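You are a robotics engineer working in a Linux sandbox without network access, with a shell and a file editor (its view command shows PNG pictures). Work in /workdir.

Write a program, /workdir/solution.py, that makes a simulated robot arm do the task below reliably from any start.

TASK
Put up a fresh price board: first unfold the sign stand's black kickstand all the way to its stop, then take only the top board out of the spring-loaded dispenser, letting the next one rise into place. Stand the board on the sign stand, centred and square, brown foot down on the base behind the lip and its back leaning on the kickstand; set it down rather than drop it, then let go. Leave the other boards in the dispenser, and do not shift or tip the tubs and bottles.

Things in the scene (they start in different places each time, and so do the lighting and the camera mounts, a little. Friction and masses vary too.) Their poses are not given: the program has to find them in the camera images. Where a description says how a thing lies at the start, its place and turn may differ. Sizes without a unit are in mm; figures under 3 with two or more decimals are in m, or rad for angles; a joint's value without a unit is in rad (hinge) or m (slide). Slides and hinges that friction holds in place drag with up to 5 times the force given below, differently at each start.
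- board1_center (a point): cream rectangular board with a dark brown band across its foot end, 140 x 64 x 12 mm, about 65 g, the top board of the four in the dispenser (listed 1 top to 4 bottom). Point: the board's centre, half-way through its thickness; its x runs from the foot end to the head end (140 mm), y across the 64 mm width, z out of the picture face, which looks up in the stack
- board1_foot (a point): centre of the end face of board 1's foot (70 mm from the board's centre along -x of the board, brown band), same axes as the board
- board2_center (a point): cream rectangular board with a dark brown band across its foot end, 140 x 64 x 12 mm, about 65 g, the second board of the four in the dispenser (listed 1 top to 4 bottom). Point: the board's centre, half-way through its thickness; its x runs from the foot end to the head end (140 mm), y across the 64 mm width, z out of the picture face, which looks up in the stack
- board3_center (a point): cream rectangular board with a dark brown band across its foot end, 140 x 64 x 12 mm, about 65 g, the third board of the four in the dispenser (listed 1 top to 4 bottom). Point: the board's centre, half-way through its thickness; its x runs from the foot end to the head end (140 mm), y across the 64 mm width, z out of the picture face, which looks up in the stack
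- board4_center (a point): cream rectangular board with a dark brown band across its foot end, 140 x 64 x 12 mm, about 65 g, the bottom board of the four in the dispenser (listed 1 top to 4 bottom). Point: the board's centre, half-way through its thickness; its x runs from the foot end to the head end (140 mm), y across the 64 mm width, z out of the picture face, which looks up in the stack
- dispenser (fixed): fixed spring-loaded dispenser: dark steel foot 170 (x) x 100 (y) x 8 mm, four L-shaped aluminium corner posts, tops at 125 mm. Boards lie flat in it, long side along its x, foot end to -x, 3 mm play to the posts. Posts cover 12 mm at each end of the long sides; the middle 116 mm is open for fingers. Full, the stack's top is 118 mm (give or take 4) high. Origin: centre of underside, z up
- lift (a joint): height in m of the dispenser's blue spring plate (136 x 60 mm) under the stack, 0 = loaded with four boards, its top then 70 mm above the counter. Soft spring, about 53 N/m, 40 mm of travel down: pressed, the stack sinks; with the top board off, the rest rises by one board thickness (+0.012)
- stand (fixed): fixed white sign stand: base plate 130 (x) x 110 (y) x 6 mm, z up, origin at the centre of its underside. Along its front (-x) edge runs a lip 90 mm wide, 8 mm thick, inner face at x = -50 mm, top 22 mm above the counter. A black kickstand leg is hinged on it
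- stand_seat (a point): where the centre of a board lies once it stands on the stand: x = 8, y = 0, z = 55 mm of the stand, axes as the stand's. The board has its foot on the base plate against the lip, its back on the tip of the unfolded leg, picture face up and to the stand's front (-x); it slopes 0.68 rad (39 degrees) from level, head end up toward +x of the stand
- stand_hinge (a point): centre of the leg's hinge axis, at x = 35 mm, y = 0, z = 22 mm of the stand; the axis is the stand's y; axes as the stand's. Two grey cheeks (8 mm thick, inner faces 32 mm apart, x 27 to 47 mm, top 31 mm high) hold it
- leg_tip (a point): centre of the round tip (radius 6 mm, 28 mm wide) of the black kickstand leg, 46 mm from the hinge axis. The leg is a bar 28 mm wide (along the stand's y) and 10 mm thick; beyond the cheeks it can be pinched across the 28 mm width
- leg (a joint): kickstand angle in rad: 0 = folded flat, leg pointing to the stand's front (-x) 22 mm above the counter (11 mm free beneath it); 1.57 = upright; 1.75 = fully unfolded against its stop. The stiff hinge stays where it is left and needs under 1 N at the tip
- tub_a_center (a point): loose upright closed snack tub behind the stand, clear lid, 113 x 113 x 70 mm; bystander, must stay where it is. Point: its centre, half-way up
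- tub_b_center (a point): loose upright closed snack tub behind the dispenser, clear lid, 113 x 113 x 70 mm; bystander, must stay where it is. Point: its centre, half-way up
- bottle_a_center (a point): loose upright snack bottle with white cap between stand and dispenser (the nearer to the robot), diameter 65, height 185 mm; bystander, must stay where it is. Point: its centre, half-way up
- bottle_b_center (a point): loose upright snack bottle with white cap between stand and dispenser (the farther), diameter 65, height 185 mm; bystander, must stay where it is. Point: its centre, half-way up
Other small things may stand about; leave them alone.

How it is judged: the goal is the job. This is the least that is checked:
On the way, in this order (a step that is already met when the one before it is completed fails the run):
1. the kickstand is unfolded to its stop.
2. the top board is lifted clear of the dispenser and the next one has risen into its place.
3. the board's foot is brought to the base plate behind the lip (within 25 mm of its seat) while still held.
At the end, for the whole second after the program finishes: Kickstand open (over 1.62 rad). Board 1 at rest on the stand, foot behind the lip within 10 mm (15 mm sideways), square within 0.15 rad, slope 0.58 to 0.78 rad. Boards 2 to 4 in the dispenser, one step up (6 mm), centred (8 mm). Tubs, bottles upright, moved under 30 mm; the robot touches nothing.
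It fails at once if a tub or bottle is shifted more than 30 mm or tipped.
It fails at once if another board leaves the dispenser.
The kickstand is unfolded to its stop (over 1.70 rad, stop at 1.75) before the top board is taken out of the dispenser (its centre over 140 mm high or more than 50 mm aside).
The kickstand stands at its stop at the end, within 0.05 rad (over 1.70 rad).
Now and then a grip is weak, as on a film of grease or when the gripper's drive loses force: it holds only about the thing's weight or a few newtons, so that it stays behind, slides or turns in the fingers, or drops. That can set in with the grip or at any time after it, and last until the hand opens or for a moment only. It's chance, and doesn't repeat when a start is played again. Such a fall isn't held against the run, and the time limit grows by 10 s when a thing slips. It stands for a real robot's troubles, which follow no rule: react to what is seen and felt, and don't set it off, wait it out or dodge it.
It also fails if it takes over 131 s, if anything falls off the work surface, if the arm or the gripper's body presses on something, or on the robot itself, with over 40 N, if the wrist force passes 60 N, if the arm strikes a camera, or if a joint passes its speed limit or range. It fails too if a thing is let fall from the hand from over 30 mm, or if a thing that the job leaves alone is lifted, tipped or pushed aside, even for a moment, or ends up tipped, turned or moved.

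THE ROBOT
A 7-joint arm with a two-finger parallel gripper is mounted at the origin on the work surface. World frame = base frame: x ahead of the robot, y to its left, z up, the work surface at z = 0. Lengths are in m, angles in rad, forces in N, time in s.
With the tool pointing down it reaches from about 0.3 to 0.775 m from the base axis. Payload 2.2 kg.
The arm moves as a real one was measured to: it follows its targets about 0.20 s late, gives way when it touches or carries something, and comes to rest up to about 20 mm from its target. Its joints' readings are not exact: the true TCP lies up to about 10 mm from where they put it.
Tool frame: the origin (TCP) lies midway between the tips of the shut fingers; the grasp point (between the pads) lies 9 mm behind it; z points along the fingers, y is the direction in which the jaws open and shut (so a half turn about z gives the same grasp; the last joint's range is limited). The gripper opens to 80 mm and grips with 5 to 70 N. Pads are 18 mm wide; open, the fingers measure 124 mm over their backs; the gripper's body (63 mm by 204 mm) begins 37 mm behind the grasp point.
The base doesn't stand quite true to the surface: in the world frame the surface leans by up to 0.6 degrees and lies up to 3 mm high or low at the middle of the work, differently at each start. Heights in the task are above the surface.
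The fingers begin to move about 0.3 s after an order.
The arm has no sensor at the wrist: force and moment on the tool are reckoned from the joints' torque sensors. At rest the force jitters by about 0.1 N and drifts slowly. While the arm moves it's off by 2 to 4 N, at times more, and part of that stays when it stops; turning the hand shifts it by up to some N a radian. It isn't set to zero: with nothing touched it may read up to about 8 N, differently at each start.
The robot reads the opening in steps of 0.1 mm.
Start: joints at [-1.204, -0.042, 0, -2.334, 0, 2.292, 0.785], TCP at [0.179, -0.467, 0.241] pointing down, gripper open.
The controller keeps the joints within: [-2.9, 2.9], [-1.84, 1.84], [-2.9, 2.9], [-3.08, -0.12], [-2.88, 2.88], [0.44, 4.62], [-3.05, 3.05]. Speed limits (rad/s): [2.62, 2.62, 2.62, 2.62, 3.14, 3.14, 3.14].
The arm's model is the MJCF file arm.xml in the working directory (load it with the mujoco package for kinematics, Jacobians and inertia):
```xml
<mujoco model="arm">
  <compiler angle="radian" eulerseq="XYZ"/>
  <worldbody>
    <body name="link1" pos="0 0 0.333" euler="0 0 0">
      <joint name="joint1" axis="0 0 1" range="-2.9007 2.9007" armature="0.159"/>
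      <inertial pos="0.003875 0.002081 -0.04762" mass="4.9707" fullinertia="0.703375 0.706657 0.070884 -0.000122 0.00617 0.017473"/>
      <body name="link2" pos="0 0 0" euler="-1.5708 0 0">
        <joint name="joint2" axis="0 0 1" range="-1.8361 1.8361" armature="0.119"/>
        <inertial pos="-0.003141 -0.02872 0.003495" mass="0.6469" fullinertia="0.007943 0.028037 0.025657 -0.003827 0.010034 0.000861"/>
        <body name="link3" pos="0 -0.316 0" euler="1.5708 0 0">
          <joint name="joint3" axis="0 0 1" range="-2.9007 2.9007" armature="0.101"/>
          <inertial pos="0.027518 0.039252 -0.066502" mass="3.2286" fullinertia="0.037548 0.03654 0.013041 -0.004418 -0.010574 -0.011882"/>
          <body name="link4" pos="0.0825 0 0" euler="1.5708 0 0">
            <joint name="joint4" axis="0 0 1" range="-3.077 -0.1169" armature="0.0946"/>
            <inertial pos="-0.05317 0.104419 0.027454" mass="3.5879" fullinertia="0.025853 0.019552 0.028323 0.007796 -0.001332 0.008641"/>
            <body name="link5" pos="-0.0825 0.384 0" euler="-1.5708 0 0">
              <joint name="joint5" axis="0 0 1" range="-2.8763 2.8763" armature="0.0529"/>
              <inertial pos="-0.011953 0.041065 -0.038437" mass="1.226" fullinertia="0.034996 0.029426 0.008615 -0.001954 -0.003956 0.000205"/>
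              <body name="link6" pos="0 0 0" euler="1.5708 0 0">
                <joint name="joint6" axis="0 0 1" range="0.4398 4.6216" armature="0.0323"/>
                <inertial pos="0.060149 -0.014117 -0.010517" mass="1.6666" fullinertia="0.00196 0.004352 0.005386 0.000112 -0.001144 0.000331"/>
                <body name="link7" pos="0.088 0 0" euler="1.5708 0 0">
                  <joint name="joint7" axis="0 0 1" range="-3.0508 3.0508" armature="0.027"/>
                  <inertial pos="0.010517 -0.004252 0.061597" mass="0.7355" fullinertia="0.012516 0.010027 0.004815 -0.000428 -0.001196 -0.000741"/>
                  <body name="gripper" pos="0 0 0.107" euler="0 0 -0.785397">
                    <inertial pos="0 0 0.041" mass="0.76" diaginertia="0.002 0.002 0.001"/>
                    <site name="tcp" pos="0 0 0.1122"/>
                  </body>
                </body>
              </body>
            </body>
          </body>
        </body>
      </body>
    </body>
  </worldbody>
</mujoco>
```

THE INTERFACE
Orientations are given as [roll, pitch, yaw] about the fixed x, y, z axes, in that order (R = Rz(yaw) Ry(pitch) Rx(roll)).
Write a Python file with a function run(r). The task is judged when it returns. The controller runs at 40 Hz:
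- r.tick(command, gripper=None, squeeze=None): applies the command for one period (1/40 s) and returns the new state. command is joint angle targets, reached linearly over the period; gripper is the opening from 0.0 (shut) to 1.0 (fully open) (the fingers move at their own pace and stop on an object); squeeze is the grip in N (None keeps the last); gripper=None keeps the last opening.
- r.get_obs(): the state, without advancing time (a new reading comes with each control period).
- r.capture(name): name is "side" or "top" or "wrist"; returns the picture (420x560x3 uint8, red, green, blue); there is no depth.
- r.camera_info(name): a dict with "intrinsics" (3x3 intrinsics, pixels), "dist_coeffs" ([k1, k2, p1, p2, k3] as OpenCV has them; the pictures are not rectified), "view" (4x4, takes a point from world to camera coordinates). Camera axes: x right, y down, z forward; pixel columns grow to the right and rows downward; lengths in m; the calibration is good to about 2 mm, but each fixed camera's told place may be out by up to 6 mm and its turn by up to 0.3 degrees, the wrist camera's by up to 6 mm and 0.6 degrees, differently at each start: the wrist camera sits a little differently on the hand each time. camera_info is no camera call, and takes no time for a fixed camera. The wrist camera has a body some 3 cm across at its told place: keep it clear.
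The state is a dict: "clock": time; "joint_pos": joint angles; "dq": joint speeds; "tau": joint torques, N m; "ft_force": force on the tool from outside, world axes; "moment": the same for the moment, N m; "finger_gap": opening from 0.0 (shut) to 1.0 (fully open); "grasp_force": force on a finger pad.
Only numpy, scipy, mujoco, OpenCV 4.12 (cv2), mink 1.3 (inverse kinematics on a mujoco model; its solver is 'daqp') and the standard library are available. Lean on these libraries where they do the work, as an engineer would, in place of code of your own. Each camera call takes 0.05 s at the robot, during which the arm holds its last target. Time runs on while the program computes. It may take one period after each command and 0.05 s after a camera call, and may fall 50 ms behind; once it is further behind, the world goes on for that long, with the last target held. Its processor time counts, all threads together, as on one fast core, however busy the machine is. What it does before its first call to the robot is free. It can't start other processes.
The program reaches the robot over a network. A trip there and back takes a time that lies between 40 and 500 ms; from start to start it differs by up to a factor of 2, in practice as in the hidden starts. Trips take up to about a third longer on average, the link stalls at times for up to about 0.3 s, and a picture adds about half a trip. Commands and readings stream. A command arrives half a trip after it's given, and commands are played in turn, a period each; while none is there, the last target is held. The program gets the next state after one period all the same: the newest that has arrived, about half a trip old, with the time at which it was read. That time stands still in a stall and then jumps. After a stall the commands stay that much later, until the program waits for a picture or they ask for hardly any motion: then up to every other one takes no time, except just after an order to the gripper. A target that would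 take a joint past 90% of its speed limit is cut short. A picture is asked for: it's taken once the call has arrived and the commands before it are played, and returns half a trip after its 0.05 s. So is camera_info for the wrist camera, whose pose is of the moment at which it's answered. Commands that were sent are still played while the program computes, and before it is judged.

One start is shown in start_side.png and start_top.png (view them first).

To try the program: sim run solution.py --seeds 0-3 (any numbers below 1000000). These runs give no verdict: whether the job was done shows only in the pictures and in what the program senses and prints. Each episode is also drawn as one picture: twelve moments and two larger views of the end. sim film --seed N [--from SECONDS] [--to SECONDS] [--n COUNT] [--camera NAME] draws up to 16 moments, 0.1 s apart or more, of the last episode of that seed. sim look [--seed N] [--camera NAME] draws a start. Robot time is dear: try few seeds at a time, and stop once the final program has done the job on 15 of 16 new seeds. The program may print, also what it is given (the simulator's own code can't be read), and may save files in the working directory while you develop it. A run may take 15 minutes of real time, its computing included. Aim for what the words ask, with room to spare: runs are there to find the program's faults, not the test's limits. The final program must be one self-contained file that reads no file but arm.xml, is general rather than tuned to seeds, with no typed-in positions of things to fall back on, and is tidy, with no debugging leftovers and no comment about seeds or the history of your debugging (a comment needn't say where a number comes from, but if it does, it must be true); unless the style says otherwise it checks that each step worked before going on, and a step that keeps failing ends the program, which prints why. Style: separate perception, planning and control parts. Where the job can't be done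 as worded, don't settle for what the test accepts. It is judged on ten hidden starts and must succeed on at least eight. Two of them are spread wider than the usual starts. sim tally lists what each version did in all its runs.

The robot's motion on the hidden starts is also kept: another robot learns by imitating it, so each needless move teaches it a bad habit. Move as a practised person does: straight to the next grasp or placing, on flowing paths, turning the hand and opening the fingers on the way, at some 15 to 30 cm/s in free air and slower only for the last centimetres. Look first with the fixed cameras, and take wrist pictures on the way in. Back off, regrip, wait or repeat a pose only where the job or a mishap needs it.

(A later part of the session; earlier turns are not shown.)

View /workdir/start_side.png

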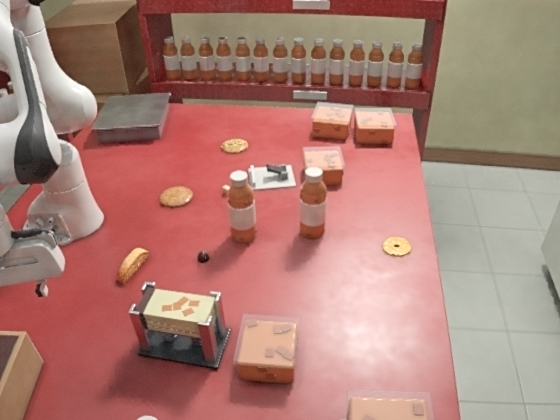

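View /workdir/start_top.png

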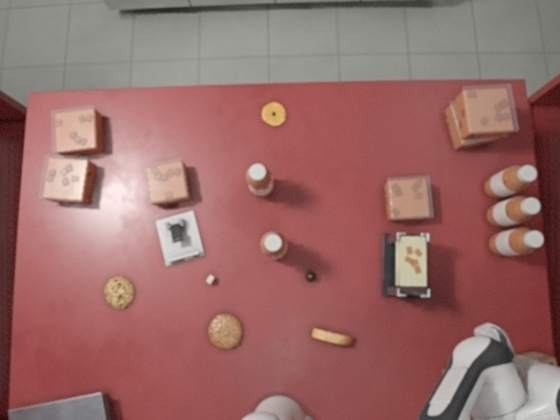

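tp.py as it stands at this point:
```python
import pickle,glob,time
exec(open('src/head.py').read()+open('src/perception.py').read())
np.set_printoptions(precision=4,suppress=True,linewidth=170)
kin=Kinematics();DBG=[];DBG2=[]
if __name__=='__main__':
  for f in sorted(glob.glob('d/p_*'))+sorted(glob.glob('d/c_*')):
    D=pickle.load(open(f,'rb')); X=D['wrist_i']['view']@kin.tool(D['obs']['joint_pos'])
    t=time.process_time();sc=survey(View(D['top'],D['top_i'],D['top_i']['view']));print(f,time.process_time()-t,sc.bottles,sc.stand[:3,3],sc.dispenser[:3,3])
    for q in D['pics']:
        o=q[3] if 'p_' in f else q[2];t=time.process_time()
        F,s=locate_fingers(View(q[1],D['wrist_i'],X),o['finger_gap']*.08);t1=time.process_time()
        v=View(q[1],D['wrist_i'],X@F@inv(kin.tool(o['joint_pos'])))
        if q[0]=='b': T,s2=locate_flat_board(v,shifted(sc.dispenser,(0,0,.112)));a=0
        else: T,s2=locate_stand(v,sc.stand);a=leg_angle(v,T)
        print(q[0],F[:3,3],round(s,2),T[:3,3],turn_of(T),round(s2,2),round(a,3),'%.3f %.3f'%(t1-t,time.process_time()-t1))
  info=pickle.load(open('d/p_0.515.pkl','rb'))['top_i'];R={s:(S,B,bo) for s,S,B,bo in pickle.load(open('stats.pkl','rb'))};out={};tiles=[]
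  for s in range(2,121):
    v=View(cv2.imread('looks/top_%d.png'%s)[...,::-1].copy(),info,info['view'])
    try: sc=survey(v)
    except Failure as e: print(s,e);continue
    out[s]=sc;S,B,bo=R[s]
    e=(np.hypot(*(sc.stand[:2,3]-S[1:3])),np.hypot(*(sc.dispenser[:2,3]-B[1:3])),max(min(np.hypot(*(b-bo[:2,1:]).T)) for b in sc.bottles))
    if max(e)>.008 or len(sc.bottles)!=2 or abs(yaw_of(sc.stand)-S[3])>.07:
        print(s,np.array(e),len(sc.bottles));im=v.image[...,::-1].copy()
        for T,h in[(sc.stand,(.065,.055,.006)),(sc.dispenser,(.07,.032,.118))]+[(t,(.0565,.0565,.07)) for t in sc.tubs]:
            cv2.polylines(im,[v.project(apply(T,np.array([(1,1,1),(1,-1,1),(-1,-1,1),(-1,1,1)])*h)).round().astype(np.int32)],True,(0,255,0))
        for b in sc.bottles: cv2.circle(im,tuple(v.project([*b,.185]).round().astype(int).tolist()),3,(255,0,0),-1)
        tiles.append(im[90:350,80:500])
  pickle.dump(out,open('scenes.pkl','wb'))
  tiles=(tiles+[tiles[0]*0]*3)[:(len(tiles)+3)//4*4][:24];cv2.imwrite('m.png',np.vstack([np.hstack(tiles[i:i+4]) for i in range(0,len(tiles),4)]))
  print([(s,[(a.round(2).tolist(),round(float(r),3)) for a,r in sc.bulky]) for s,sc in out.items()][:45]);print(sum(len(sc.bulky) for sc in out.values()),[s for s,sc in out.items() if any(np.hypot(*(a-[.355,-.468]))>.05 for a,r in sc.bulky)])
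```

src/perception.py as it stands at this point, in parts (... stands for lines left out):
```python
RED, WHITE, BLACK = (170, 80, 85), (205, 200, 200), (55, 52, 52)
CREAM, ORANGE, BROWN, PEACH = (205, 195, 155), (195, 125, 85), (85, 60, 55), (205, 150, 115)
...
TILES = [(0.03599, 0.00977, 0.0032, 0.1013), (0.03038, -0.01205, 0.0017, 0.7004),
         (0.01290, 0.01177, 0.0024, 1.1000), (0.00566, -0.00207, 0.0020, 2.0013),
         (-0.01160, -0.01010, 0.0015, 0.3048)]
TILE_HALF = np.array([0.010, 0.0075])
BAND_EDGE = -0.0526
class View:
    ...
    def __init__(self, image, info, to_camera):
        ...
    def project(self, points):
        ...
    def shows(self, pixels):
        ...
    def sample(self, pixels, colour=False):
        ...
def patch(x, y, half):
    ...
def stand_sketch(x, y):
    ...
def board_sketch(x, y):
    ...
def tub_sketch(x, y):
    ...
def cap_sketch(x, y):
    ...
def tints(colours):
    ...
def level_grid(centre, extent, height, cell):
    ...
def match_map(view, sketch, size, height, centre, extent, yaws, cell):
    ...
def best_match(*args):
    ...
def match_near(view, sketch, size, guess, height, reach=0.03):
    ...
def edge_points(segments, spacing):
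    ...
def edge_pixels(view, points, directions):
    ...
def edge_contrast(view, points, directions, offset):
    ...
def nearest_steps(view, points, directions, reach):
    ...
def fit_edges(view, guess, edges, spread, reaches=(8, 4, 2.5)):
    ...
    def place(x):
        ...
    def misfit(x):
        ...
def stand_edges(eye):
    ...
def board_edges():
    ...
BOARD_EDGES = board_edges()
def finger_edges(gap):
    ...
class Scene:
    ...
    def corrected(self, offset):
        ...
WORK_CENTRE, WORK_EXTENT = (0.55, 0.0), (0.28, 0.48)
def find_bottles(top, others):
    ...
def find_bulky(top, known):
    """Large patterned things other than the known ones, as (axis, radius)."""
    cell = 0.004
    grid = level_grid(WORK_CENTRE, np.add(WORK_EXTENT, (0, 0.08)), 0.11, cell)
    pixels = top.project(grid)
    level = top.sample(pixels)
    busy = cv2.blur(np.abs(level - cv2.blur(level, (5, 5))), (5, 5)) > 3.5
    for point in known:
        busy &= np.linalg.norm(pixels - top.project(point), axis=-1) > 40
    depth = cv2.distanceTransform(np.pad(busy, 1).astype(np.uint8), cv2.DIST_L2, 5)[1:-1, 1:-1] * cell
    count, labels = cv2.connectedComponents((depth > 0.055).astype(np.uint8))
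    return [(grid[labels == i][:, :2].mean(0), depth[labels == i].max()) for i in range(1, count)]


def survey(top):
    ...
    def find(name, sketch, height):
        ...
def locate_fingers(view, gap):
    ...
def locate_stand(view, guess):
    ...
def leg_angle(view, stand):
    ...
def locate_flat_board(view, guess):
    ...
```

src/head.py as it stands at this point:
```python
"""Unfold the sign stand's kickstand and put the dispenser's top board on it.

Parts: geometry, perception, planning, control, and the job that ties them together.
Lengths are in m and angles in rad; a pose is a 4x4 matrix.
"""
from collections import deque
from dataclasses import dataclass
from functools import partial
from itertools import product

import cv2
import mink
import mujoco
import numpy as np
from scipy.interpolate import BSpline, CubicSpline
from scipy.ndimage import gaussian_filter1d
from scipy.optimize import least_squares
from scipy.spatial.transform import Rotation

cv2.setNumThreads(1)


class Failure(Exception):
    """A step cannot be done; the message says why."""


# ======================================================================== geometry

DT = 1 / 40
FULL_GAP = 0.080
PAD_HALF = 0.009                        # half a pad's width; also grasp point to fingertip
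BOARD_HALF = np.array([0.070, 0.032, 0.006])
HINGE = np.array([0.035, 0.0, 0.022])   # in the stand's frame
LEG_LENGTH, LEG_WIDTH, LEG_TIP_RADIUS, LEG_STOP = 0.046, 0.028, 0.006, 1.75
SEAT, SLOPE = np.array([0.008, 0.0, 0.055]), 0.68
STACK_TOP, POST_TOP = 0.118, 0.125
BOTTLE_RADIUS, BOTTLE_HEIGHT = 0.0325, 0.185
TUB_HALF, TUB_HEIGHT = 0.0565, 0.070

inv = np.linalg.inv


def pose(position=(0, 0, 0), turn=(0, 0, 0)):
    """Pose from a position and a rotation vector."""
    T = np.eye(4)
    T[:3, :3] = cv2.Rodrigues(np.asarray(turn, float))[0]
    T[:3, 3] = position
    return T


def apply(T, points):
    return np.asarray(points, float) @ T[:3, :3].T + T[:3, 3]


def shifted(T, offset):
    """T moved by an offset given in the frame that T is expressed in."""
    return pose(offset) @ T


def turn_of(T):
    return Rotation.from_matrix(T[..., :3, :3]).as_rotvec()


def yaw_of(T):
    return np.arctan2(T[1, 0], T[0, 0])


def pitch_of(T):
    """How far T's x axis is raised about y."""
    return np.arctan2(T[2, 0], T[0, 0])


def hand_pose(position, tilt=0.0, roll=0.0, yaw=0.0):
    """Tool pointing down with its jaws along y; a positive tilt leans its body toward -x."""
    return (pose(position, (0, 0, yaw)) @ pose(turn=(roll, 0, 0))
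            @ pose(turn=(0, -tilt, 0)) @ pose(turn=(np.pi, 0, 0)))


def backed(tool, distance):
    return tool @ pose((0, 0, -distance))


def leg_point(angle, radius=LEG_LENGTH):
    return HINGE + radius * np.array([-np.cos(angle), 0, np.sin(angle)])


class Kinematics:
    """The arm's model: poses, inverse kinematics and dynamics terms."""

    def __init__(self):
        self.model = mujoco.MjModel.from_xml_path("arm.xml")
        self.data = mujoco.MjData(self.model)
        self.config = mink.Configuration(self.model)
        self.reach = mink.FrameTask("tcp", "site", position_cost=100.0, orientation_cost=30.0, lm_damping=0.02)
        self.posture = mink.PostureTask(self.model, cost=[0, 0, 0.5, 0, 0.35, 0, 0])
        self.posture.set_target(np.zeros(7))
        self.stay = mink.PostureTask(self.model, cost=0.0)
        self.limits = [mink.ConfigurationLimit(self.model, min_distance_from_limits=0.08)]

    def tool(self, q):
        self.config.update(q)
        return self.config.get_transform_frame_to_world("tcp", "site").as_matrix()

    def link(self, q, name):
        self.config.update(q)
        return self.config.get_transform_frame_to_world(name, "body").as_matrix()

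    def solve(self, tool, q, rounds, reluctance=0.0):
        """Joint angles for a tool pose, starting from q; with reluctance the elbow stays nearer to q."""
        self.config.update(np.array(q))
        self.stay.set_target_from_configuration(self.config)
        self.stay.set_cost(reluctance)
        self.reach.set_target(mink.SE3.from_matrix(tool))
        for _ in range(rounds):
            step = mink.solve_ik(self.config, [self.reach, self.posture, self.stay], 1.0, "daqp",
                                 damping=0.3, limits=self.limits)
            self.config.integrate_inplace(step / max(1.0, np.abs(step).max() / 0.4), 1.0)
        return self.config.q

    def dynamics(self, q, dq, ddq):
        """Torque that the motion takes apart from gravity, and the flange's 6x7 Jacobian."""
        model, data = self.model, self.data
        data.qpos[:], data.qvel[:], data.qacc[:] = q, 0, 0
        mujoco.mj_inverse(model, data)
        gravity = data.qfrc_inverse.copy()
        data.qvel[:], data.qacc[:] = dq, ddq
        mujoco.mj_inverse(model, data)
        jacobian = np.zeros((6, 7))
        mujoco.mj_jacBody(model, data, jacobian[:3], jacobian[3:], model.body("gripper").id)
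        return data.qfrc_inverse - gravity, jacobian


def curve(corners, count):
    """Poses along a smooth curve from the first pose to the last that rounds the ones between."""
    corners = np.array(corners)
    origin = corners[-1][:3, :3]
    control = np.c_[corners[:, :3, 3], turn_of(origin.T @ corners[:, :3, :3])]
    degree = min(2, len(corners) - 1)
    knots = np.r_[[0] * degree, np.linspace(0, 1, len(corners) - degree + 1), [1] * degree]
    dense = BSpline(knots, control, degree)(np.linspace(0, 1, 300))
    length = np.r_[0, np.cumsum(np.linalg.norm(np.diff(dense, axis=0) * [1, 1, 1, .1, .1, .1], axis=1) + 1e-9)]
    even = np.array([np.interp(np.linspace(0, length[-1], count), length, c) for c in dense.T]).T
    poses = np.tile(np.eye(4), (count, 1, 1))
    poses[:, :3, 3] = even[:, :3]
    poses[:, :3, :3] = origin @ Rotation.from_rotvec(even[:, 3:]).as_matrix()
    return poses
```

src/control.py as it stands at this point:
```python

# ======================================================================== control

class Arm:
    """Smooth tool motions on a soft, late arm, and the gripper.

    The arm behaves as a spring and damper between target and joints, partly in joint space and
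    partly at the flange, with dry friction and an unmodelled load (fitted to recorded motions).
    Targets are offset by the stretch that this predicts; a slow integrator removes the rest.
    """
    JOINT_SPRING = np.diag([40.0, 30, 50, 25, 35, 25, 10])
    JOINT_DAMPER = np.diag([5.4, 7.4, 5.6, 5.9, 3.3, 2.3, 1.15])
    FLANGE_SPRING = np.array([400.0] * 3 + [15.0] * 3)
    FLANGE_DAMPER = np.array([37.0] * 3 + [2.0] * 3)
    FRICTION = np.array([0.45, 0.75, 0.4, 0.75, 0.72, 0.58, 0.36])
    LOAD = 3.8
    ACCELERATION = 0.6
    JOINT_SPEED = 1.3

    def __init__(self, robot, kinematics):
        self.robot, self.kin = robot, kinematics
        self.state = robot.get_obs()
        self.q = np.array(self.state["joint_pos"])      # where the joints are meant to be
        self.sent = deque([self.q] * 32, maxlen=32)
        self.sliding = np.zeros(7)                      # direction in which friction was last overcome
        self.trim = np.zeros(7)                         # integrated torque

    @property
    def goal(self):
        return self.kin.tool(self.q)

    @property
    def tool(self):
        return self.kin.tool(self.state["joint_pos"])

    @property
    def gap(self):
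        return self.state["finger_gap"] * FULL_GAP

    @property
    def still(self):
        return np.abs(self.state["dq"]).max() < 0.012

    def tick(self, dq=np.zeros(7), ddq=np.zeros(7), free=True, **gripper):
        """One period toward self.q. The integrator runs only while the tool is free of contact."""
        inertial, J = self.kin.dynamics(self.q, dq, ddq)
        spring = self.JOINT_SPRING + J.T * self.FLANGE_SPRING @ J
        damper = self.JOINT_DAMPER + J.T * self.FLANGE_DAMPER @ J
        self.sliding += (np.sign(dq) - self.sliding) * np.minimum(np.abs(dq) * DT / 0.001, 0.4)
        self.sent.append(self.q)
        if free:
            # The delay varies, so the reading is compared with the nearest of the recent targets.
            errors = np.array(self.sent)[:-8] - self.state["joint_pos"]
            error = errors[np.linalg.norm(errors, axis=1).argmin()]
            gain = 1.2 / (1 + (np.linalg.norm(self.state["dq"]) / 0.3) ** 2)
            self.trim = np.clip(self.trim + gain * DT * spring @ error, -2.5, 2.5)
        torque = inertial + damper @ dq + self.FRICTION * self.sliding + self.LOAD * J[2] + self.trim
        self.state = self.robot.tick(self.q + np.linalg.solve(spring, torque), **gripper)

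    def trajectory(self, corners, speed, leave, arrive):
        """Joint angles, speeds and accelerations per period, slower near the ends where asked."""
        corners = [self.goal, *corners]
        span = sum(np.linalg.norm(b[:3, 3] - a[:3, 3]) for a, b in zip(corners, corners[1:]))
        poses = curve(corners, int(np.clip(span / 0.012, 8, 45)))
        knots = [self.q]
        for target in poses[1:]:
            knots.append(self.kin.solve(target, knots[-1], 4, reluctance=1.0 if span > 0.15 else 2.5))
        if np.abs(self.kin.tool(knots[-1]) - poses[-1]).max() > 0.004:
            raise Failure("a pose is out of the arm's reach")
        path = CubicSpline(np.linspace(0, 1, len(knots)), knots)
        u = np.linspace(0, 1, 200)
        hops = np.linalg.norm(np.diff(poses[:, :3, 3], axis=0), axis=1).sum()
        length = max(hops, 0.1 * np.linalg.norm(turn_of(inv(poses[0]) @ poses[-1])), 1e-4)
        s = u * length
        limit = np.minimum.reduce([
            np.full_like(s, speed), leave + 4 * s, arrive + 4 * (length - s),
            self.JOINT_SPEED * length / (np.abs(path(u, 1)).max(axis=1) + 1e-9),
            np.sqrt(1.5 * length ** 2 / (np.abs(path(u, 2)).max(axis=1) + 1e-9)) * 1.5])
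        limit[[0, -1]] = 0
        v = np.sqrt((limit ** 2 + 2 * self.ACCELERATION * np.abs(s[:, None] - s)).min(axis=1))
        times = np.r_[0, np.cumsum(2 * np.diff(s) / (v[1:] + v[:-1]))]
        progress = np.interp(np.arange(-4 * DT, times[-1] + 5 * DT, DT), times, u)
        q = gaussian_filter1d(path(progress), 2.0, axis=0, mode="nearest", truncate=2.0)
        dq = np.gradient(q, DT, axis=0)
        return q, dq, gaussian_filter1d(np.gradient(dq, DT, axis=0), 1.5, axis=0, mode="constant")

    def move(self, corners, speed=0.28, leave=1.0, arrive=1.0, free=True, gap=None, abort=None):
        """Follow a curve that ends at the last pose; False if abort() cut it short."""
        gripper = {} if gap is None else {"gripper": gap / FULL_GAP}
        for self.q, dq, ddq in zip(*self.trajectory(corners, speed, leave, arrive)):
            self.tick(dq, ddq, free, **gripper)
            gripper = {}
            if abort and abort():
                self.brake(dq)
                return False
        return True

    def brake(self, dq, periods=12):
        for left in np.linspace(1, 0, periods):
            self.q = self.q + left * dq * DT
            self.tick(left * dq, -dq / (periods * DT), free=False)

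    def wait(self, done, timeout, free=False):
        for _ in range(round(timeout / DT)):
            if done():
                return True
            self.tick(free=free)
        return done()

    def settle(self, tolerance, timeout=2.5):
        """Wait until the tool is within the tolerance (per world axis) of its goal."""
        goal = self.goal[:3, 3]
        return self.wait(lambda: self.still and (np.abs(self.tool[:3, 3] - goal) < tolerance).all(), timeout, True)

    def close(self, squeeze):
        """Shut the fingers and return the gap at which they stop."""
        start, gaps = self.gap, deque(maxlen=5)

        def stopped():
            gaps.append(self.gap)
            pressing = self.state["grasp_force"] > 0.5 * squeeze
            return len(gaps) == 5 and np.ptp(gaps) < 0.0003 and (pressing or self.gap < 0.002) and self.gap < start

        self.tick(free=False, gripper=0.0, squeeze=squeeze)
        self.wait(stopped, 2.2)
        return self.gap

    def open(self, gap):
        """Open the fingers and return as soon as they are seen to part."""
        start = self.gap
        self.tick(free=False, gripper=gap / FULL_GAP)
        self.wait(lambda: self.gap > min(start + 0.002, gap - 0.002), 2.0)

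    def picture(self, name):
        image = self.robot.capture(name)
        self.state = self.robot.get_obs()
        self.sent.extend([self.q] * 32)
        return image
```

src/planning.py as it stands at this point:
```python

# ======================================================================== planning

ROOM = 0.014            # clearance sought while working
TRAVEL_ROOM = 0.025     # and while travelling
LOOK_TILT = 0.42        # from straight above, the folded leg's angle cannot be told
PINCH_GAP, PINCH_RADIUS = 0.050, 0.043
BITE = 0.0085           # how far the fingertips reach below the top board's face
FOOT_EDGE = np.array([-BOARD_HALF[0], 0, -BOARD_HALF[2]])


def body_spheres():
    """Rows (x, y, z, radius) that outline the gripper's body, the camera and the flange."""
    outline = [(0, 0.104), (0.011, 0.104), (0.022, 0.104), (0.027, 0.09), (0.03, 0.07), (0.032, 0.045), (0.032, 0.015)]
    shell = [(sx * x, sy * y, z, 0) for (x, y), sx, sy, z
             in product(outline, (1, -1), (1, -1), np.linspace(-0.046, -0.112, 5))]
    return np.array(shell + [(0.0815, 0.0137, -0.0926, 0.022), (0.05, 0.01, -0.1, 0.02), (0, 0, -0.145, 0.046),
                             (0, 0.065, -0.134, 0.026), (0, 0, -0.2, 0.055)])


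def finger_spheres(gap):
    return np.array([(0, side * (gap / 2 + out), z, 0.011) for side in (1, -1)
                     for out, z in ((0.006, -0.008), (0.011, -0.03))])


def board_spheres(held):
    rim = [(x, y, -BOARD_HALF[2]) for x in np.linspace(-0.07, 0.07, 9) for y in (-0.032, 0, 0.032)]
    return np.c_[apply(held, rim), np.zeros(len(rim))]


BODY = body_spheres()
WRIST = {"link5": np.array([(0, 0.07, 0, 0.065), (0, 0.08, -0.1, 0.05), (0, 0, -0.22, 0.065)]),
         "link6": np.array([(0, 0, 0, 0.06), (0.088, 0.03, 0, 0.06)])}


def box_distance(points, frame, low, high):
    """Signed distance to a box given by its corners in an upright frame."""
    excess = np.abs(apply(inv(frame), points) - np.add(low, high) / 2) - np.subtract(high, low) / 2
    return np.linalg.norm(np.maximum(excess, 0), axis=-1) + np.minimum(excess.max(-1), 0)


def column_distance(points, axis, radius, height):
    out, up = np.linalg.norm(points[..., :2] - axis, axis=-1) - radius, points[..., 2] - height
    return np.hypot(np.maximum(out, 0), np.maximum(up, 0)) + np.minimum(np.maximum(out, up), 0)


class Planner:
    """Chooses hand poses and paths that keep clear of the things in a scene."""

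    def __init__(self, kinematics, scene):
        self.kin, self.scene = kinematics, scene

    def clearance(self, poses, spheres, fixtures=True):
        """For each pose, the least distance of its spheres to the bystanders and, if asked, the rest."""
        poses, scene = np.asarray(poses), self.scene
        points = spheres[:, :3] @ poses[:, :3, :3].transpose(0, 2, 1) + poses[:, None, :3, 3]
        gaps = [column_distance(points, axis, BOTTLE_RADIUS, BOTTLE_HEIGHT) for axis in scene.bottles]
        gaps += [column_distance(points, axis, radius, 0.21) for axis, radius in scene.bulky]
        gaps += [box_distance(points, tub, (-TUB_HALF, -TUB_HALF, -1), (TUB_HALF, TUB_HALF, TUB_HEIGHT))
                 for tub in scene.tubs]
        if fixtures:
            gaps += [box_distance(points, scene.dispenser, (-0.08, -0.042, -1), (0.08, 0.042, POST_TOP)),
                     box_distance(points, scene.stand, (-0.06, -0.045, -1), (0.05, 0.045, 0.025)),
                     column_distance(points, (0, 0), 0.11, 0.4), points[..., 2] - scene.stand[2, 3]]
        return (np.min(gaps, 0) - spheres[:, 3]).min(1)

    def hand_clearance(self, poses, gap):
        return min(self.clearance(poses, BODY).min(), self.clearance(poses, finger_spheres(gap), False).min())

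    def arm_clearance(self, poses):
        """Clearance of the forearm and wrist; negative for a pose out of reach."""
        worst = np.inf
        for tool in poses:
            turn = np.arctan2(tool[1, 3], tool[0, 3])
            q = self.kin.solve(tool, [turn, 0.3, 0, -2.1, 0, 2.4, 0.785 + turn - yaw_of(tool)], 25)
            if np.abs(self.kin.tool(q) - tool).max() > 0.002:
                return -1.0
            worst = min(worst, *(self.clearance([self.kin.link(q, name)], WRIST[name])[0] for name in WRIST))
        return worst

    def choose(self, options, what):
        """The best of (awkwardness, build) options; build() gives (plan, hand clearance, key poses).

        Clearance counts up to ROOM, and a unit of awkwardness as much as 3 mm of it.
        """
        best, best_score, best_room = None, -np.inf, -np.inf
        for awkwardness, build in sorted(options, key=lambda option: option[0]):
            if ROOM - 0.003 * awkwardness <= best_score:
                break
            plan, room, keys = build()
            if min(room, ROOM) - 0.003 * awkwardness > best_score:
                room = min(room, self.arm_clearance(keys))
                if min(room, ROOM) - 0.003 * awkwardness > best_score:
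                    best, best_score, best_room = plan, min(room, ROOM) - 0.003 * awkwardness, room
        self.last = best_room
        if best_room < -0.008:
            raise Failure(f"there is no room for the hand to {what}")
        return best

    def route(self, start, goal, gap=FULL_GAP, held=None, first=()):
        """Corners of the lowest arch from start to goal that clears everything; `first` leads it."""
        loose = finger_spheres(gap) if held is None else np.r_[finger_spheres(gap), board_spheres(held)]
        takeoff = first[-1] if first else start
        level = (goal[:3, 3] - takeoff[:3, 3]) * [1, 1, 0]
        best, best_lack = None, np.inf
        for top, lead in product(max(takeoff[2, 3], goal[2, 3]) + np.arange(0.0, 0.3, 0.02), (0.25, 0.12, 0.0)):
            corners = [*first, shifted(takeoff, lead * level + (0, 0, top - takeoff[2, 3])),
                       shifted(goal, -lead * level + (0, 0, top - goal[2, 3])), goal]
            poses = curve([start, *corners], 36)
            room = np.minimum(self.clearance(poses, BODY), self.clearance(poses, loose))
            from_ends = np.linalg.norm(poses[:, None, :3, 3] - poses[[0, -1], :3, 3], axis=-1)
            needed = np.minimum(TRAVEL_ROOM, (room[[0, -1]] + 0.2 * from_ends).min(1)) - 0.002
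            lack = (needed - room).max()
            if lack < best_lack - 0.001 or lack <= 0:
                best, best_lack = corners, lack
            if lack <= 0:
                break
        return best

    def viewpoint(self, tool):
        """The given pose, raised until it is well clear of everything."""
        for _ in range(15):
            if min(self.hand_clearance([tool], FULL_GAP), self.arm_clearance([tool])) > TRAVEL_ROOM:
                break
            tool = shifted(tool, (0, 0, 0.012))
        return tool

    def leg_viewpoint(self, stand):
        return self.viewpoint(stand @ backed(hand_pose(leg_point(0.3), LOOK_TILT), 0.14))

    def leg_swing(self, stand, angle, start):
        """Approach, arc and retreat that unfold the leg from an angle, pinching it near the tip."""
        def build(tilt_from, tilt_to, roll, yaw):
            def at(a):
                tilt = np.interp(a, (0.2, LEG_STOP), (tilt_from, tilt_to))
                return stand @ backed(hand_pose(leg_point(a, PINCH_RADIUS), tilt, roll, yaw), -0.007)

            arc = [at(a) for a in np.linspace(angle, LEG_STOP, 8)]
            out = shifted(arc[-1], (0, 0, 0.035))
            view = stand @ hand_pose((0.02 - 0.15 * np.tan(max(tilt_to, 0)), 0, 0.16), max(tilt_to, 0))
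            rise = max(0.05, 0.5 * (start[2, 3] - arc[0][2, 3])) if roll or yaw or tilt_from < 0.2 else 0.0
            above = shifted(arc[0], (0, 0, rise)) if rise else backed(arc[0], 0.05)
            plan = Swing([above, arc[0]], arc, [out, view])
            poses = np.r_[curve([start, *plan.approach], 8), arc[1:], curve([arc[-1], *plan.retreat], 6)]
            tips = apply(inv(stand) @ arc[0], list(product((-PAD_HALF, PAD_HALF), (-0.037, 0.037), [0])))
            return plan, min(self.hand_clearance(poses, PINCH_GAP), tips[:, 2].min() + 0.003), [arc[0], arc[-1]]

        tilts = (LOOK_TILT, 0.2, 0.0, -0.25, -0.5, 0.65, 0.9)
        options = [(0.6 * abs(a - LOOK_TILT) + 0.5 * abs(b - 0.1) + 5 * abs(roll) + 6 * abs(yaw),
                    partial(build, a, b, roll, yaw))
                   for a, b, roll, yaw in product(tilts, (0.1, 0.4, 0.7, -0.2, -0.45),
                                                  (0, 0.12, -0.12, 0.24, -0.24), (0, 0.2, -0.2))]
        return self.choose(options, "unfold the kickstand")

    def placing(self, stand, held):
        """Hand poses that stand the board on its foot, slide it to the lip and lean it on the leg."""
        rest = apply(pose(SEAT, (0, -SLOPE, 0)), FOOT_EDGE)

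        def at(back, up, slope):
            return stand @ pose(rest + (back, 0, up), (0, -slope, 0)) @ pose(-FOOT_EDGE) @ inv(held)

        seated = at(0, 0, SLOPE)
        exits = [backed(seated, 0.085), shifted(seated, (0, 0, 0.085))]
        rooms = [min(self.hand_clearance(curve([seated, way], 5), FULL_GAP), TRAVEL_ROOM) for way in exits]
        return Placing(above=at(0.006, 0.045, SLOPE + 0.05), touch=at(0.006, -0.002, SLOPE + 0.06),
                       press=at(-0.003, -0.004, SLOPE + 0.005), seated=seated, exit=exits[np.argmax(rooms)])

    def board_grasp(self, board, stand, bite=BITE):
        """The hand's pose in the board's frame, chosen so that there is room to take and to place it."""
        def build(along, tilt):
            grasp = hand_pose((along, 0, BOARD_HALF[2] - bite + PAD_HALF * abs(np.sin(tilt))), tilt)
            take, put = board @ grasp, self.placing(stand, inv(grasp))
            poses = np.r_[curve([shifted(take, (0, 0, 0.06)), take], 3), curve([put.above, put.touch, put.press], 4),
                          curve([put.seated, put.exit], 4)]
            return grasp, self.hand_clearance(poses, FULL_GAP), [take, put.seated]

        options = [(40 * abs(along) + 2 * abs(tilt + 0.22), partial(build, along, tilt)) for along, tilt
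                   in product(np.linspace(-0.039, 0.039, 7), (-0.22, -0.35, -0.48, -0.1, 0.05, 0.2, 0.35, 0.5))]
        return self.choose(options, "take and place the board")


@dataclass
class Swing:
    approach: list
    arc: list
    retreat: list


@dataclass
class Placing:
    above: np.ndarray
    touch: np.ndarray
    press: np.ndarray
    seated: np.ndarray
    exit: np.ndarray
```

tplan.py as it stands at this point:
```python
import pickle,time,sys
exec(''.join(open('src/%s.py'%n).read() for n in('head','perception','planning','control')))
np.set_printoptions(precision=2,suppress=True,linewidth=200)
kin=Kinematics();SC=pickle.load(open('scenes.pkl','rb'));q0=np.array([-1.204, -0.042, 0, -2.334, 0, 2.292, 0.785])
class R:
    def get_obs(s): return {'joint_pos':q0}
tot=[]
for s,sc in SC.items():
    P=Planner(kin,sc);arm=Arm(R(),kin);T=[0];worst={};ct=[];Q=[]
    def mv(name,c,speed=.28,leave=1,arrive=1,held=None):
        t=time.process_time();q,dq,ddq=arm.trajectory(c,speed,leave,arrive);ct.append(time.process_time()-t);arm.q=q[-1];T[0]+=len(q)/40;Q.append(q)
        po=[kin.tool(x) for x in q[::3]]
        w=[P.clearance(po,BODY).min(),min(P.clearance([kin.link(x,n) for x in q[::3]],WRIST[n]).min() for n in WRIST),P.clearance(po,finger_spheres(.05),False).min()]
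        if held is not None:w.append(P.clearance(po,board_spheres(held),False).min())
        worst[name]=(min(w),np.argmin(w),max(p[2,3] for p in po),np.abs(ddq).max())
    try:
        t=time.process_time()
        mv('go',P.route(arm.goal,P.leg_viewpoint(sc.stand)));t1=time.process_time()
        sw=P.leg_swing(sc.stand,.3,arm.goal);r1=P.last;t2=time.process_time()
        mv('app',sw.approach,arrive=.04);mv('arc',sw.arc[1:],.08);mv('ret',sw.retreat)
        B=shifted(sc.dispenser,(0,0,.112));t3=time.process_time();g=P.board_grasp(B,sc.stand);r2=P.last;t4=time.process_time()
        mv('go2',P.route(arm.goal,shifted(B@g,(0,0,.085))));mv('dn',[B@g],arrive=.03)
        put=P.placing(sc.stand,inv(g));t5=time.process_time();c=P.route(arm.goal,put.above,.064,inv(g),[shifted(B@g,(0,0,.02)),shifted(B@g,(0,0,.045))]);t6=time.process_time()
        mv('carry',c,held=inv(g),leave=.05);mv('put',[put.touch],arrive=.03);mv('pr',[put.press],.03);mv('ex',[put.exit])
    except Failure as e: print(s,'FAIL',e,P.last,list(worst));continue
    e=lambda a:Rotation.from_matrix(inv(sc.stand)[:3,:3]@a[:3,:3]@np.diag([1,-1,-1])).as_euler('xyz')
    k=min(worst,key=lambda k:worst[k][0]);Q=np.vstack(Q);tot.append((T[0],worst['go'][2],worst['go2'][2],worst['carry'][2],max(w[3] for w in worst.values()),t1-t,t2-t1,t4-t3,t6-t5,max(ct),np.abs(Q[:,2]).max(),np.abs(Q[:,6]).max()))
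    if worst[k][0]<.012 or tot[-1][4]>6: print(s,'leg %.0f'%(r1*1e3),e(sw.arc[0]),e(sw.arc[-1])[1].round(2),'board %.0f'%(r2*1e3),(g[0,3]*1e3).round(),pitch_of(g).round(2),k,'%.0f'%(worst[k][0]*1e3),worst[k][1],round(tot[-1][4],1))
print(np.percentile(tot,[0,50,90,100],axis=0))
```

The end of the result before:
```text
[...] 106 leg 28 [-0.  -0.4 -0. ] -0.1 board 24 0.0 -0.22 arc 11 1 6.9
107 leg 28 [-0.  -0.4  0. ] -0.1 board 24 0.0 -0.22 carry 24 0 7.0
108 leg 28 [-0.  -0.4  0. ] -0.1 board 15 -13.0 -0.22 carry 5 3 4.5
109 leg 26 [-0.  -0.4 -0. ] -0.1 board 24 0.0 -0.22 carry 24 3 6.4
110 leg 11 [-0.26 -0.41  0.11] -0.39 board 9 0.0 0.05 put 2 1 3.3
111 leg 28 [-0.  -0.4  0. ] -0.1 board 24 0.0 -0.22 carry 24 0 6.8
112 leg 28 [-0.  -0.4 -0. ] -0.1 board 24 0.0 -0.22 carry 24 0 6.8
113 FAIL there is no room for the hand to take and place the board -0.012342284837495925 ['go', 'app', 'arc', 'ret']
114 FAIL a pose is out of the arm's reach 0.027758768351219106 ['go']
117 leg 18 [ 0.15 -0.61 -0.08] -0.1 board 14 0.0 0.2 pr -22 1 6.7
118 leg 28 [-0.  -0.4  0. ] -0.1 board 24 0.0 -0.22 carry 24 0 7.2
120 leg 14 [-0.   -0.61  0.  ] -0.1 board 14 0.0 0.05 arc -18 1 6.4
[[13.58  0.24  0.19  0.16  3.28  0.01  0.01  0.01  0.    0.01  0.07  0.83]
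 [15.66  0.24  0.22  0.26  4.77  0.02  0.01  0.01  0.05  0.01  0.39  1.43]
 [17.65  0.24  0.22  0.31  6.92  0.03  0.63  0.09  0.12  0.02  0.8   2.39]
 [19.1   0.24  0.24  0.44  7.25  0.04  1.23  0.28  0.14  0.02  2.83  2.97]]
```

```bash
cd /workdir; cat > t4.py <<'E'
from tp import *
D=pickle.load(open('d/p_0.539.pkl','rb'));top=View(D['top'],D['top_i'],D['top_i']['view']);side=View(D['side'],D['side_i'],D['side_i']['view'])
sc=survey(top);im=cv2.resize(D['side'][140:240,220:340,::-1],None,fx=8,fy=8,interpolation=cv2.INTER_CUBIC)
for b,u in zip(sc.bottles,(247.3,312.5)):
    off=np.array([u,[160,168][u>300]])-side.project([*b,.185])
    for z,r in[(0,.0325),(.125,.0325),(.14,.03),(.155,.023),(.165,.021),(.185,.021)]:
        a=np.linspace(0,6.28,40);p=(side.project(np.c_[b[0]+r*np.cos(a),b[1]+r*np.sin(a),z+0*a])+off-[220,140]+.5)*8
        cv2.polylines(im,[p.astype(np.int32)],True,(0,255,0))
grid = level_grid(WORK_CENTRE, np.add(WORK_EXTENT, (0, 0.08)), 0.11, .004);level=top.sample(top.project(grid))
busy=cv2.blur(np.abs(level - cv2.blur(level, (5, 5))), (5, 5))
b=cv2.applyColorMap(np.clip(busy*30,0,255).astype(np.uint8),cv2.COLORMAP_JET)
cv2.imwrite('m.png',np.vstack([im,cv2.resize(b,(960,480))]))
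E
python t4.py
```

View /workdir/m.png

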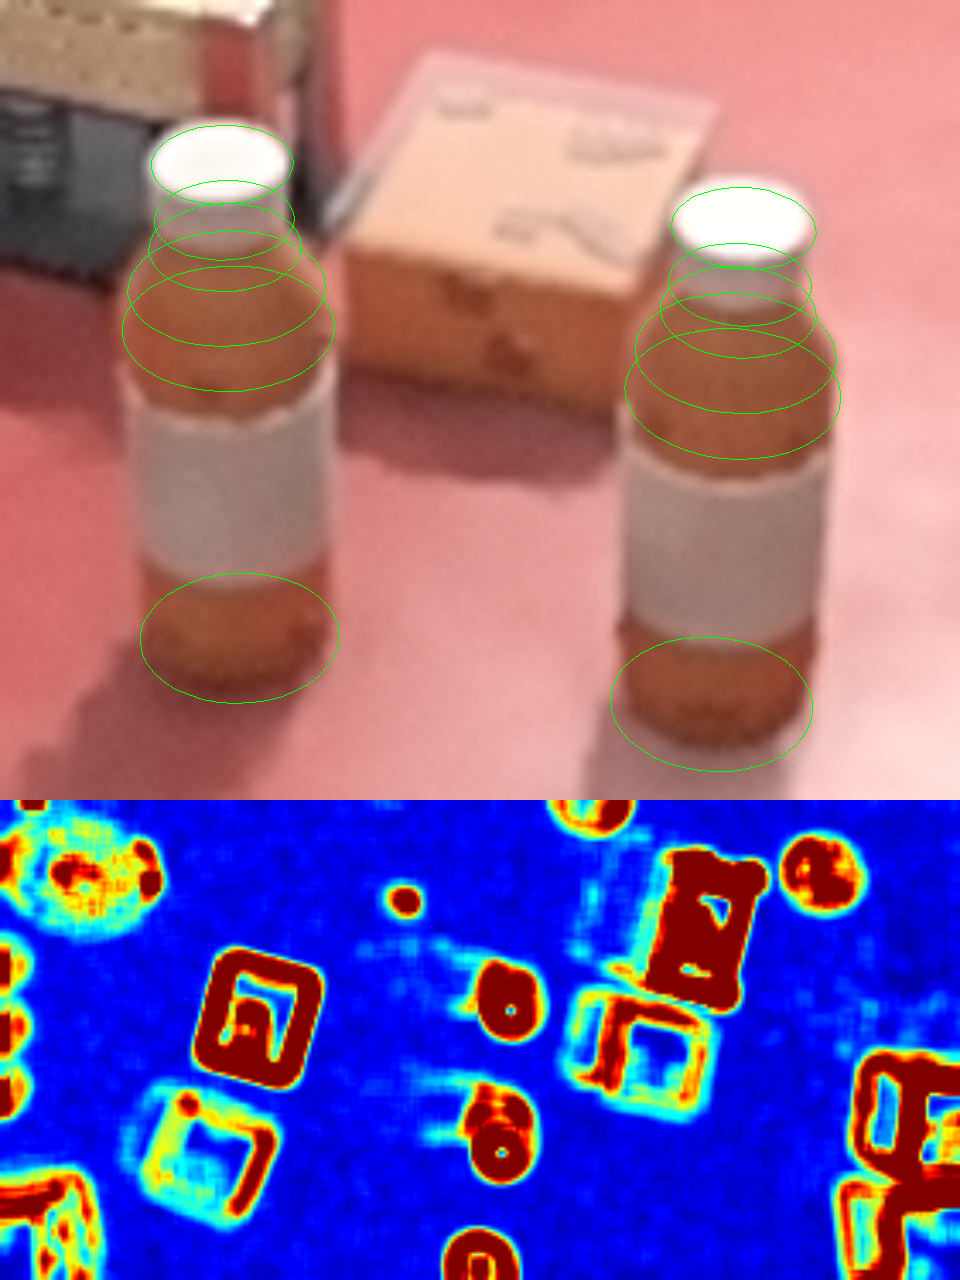

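```bash
cd /workdir; python - <<'E'
s=open('src/perception.py').read()
s=s.replace("(5, 5)) > 3.5\n","(7, 7)) > 2.0\n    busy &= tints(cv2.blur(top.sample(pixels, colour=True), (3, 3)))[..., 0] > -0.4\n").replace("Large patterned things other","Large, patterned things that are not red, other").replace("depth > 0.055","depth > 0.052")
open('src/perception.py','w').write(s)
s=open('src/head.py').read()
s=s.replace("BOTTLE_RADIUS, BOTTLE_HEIGHT = 0.0325, 0.185\n","BOTTLE_RADIUS, BOTTLE_HEIGHT = 0.0325, 0.185\nSHOULDER_HEIGHT, NECK_RADIUS = 0.148, 0.023\n")
a=s.index("        self.posture = mink");b=s.index("        self.limits =")
s=s[:a]+"        self.posture = mink.PostureTask(self.model, cost=1.0)\n"+s[b:]
a=s.index("    def solve(");b=s.index("    def dynamics")
s=s[:a]+'''    def solve(self, tool, q, posture, cost, rounds):
        """Joint angles for a tool pose, starting from q and drawn toward a posture."""
        self.config.update(np.array(q))
        self.reach.set_target(mink.SE3.from_matrix(tool))
        self.posture.set_target(posture)
        self.posture.set_cost(cost)
        for _ in range(rounds):
            step = mink.solve_ik(self.config, [self.reach, self.posture], 1.0, "daqp", damping=0.3, limits=self.limits)
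            self.config.integrate_inplace(step / max(1.0, np.abs(step).max() / 0.3), 1.0)
        return self.config.q

    def joints_for(self, tool):
        """The arm's usual posture for a tool pose (elbow up, forearm little turned), or None."""
        turn = np.arctan2(tool[1, 3], tool[0, 3])
        roll = (turn - yaw_of(tool) + np.pi + 0.4) % (2 * np.pi) - np.pi - 0.4
        q = np.array([turn, 0.4, 0, -2.1, 0, 2.6, 0.785 + roll])
        q = self.solve(tool, q, np.zeros(7), [0, 0, 0.4, 0, 0.6, 0, 0], 25)
        q = self.solve(tool, q, q, 0.1, 2)
        return q if np.abs(self.tool(q) - tool).max() < 0.001 else None

'''+s[b:]
open('src/head.py','w').write(s)
s=open('src/control.py').read()
a=s.index("        knots = [self.q]");b=s.index("        path = Cubic")
s=s[:a]+'''        end = self.kin.joints_for(poses[-1])
        if end is None:
            raise Failure("a pose is out of the arm's reach")
        if span < 0.03:
            end = self.kin.solve(poses[-1], self.q, self.q, 0.3, 6)
        knots = [self.q]
        for target, posture in zip(poses[1:-1], np.linspace(self.q, end, len(poses))[1:-1]):
            knots.append(self.kin.solve(target, knots[-1], posture, 0.6, 4))
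        knots.append(end)
'''+s[b:]
open('src/control.py','w').write(s)
s=open('src/planning.py').read()
s=s.replace("LOOK_TILT = 0.42 ","LOOK_TILT = 0.36 ")
s=s.replace("gaps = [column_distance(points, axis, BOTTLE_RADIUS, BOTTLE_HEIGHT) for axis in scene.bottles]","gaps = [column_distance(points, axis, *part) for axis in scene.bottles\n                for part in ((BOTTLE_RADIUS, SHOULDER_HEIGHT), (NECK_RADIUS, BOTTLE_HEIGHT))]")
a=s.index("            turn = np.arctan2(tool[1, 3]");b=s.index("                return -1.0")
s=s[:a]+"            q = self.kin.joints_for(tool)\n            if q is None:\n"+s[b:]
s=s.replace("backed(hand_pose(leg_point(0.3), LOOK_TILT), 0.14)","hand_pose((-0.07, 0, 0.17), LOOK_TILT)")
s=s.replace("[arc[0], arc[-1]]","arc[::3] + arc[-1:]")
s=s.replace('''    def placing(self, stand, held):
        """Hand poses that stand the board on its foot, slide it to the lip and lean it on the leg."""
        rest = apply(pose(SEAT, (0, -SLOPE, 0)), FOOT_EDGE)

        def at(back, up, slope):
            return stand @ pose(rest + (back, 0, up), (0, -slope, 0)) @ pose(-FOOT_EDGE) @ inv(held)
''','''    def placing(self, stand, held, lean):
        """Hand poses that stand the board on its foot, slide it to the lip and lay it on the leg.

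        With a sideways lean, which keeps the hand off a close bottle, one corner of the foot lands first.
        """
        rest = apply(pose(SEAT, (0, -SLOPE, 0)), FOOT_EDGE) + (0, 0, BOARD_HALF[1] * abs(np.sin(lean)))

        def at(back, up, slope):
            foot = pose(rest + (back, 0, up), (lean, 0, 0)) @ pose(turn=(0, -slope, 0))
            return stand @ foot @ pose(-FOOT_EDGE) @ inv(held)
''')
s=s.replace('"""The hand\'s pose in the board\'s frame, chosen so that there is room to take and to place it."""','"""The hand\'s pose in the board\'s frame and the lean, with room both to take and to place it."""')
s=s.replace("def build(along, tilt):","def build(along, tilt, lean):").replace("self.placing(stand, inv(grasp))","self.placing(stand, inv(grasp), lean)").replace("return grasp, self.hand","return (grasp, lean), self.hand").replace("[take, put.seated]","[take, put.above, put.press]")
a=s.index("        options = [(40 *");b=s.index('        return self.choose(options, "take')
s=s[:a]+'''        options = [(40 * abs(along) + 2 * abs(tilt + 0.25) + 22 * abs(lean), partial(build, along, tilt, lean))
                   for along, tilt, lean in product(np.linspace(-0.042, 0.042, 7),
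                                                    (-0.25, -0.37, -0.5, -0.1, 0.05, 0.2, 0.35, 0.5),
                                                    (0, 0.06, -0.06, 0.12, -0.12))]
'''+s[b:]
open('src/planning.py','w').write(s)
s=open('tplan.py').read()
s=s.replace("g=P.board_grasp","g,lean=P.board_grasp").replace("inv(g));t5","inv(g),lean);t5").replace("pitch_of(g).round(2),","pitch_of(g).round(2),lean,").replace("tot[-1][4]>6","tot[-1][4]>7.5 or jump[0]>.12")
s=s.replace("T=[0];","T=[0];jump=[0];").replace("        po=[kin","        cc=curve([kin.tool(q[0]),*c],200)[:,:3,3];jump[0]=max(jump[0],max(np.linalg.norm(cc-kin.tool(x)[:3,3],axis=1).min() for x in q[::2])*30)\n        po=[kin").replace("round(tot[-1][4],1))","round(tot[-1][4],1),'dev %.0f'%(jump[0]/30*1e3),T[0])")
open('tplan.py','w').write(s)
E
export OMP_NUM_THREADS=1 OPENBLAS_NUM_THREADS=1; python tp.py | tail -2; python tplan.py
```

```text
[(2, [([0.35, -0.45], 0.064)]), (3, [([0.36, -0.48], 0.064)]), (4, [([0.34, -0.48], 0.064)]), (5, [([0.36, -0.47], 0.069)]), (6, [([0.34, -0.46], 0.068)]), (7, [([0.34, -0.49], 0.066)]), (8, [([0.33, -0.46], 0.064)]), (9, [([0.36, -0.47], 0.07)]), (10, [([0.36, -0.45], 0.068)]), (11, [([0.35, -0.48], 0.062)]), (12, [([0.35, -0.48], 0.07)]), (13, [([0.36, -0.47], 0.068)]), (14, [([0.36, -0.46], 0.067)]), (15, [([0.36, -0.49], 0.066)]), (16, [([0.35, -0.5], 0.068)]), (17, []), (18, []), (19, [([0.35, -0.46], 0.076)]), (20, []), (21, [([0.35, -0.46], 0.066)]), (22, [([0.36, -0.49], 0.064)]), (23, [([0.36, -0.46], 0.066)]), (24, [([0.34, -0.48], 0.065)]), (25, [([0.38, -0.48], 0.066)]), (26, [([0.35, -0.47], 0.069)]), (27, [([0.36, -0.48], 0.065)]), (28, []), (29, [([0.36, -0.49], 0.064)]), (30, [([0.36, -0.49], 0.071)]), (31, []), (32, [([0.38, -0.48], 0.066)]), (33, []), (34, [([0.34, -0.47], 0.064)]), (35, [([0.35, -0.49], 0.068)]), (36, [([0.35, -0.45], 0.064)]), (37, [([0.35, -0.49], 0.066), ([0.34, 0.37], 0.055)]), (38, [([0.36, -0.48], 0.067)]), (39, [([0.36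, -0.46], 0.062)]), (40, [([0.35, -0.49], 0.066)]), (41, [([0.37, -0.48], 0.061)]), (42, [([0.35, -0.45], 0.066)]), (43, [([0.34, -0.48], 0.068)]), (44, [([0.36, -0.48], 0.066)]), (45, [([0.35, -0.49], 0.068)]), (46, [])]
99 [37, 77]
4 leg 0 [0.25 0.22 0.05] -0.1 board 14 42.0 -0.25 0.12 app 1 0 5.1 dev 2 15.025000000000002
6 leg 14 [-0.    0.03 -0.  ] 0.45 board 14 14.0 -0.5 0 carry 14 0 7.6 dev 1 14.475
12 leg 28 [-0.   -0.34 -0.  ] -0.1 board 23 0.0 -0.25 0 go -10 1 5.2 dev 3 18.0
18 leg 28 [-0.   -0.34 -0.  ] -0.1 board 23 0.0 -0.25 0 carry 23 0 7.2 dev 8 22.450000000000003
24 leg 28 [-0.   -0.34 -0.  ] -0.1 board 23 0.0 -0.25 0 go -21 1 5.8 dev 5 20.099999999999998
27 leg 6 [-0.13 -0.38 -0.15] -0.69 board 15 0.0 -0.25 0 ret 6 0 4.8 dev 2 16.825
34 leg 11 [ 0.26 -0.37  0.1 ] -0.68 board 14 0.0 0.05 0 ret 11 0 5.4 dev 89 21.224999999999998
37 leg 19 [-0.   -0.34 -0.  ] -0.1 board 19 0.0 -0.25 0 app 15 0 5.7 dev 10 22.824999999999996
38 leg 28 [-0.   -0.34  0.  ] -0.1 board 18 0.0 -0.25 0 carry 9 3 3.9 dev 1 14.275
39 leg 28 [-0.   -0.34  0.  ] -0.1 board 13 -28.0 0.2 0 pr 11 1 4.4 dev 2 15.850000000000001
42 leg 13 [-0.   -0.34  0.  ] -0.1 board 13 0.0 0.2 0 carry 11 0 5.2 dev 158 18.575
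43 leg 15 [-0.   -0.01  0.  ] -0.1 board 12 0.0 -0.5 0 pr 10 1 4.5 dev 2 13.450000000000001
45 leg 21 [-0.   -0.38  0.2 ] -0.7 board 14 0.0 0.2 0 carry 14 0 5.3 dev 168 22.925
48 leg 11 [ 0.26 -0.37  0.1 ] -0.68 board 16 -28.0 -0.37 0.06 ret 11 0 3.9 dev 1 14.700000000000001
51 leg 25 [-0.   -0.34  0.  ] -0.1 board 23 0.0 -0.25 0 go 10 1 4.5 dev 2 17.325
59 leg 28 [-0.   -0.34 -0.  ] -0.1 board 23 0.0 -0.25 0 go 7 1 5.2 dev 2 18.0
61 leg 28 [-0.   -0.34 -0.  ] -0.1 board 23 0.0 -0.25 0 carry 2 3 4.7 dev 2 14.65
66 leg 16 [-0.   -0.38 -0.2 ] -0.7 board 17 0.0 -0.25 0 ret 16 0 5.1 dev 101 20.624999999999996
67 leg 28 [-0.   -0.34 -0.  ] -0.1 board 23 0.0 -0.25 0 carry 23 0 5.7 dev 164 26.525
74 leg 28 [-0.   -0.34  0.  ] -0.1 board 23 0.0 -0.25 0 go -9 1 5.3 dev 3 17.925
77 leg 7 [-0.25 -0.33  0.08] -0.1 board 14 -42.0 0.5 0 carry -198 0 5.4 dev 608 25.2
79 leg 6 [-0.35 -0.82  0.06] -0.1 board 11 42.0 -0.5 -0.06 arc 6 0 7.0 dev 2 17.5
81 leg 28 [-0.   -0.34  0.  ] -0.1 board 23 0.0 -0.25 0 go -18 1 5.0 dev 4 19.675
89 leg 9 [-0.12  0.23 -0.03] -0.1 board 14 0.0 -0.5 0 app 9 0 4.3 dev 2 14.7
94 leg 11 [-0.24 -0.01  0.  ] -0.1 board 14 0.0 -0.5 0 app 9 0 3.3 dev 2 15.275
102 leg -4 [0.25 0.22 0.05] -0.1 board 10 42.0 -0.5 0.12 app -4 0 4.4 dev 2 15.075000000000001
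103 leg 28 [-0.   -0.34  0.  ] -0.1 board 23 0.0 -0.25 0 go -25 1 4.8 dev 6 20.5
108 leg 28 [-0.   -0.34  0.  ] -0.1 board 16 0.0 -0.1 0 carry 6 3 3.3 dev 1 14.325000000000001
113 leg 5 [ 0.26 -0.37  0.1 ] -0.68 board 1 14.0 -0.25 0.12 carry 1 0 5.6 dev 148 22.549999999999997
117 leg 15 [-0.    0.01  0.  ] 0.2 board 13 0.0 -0.5 0 pr 11 1 4.9 dev 2 13.475000000000001
118 leg 28 [-0.   -0.34 -0.  ] -0.1 board 23 0.0 -0.25 0 go -3 1 5.1 dev 3 18.775
120 leg 14 [-0.   -0.58 -0.  ] 0.45 board 14 0.0 0.05 0 arc 7 1 7.2 dev 2 16.15
[[13.45  0.24  0.2   0.16  2.85  0.01  0.01  0.01  0.    0.01  0.09  0.8 ]
 [15.62  0.24  0.21  0.24  3.94  0.02  0.01  0.01  0.04  0.01  0.56  1.29]
 [18.89  0.24  0.22  0.26  5.45  0.03  0.34  0.1   0.06  0.01  1.16  2.05]
 [26.52  0.24  0.24  0.42  7.6   0.03  1.21  0.88  0.14  0.01  2.43  2.99]]
```

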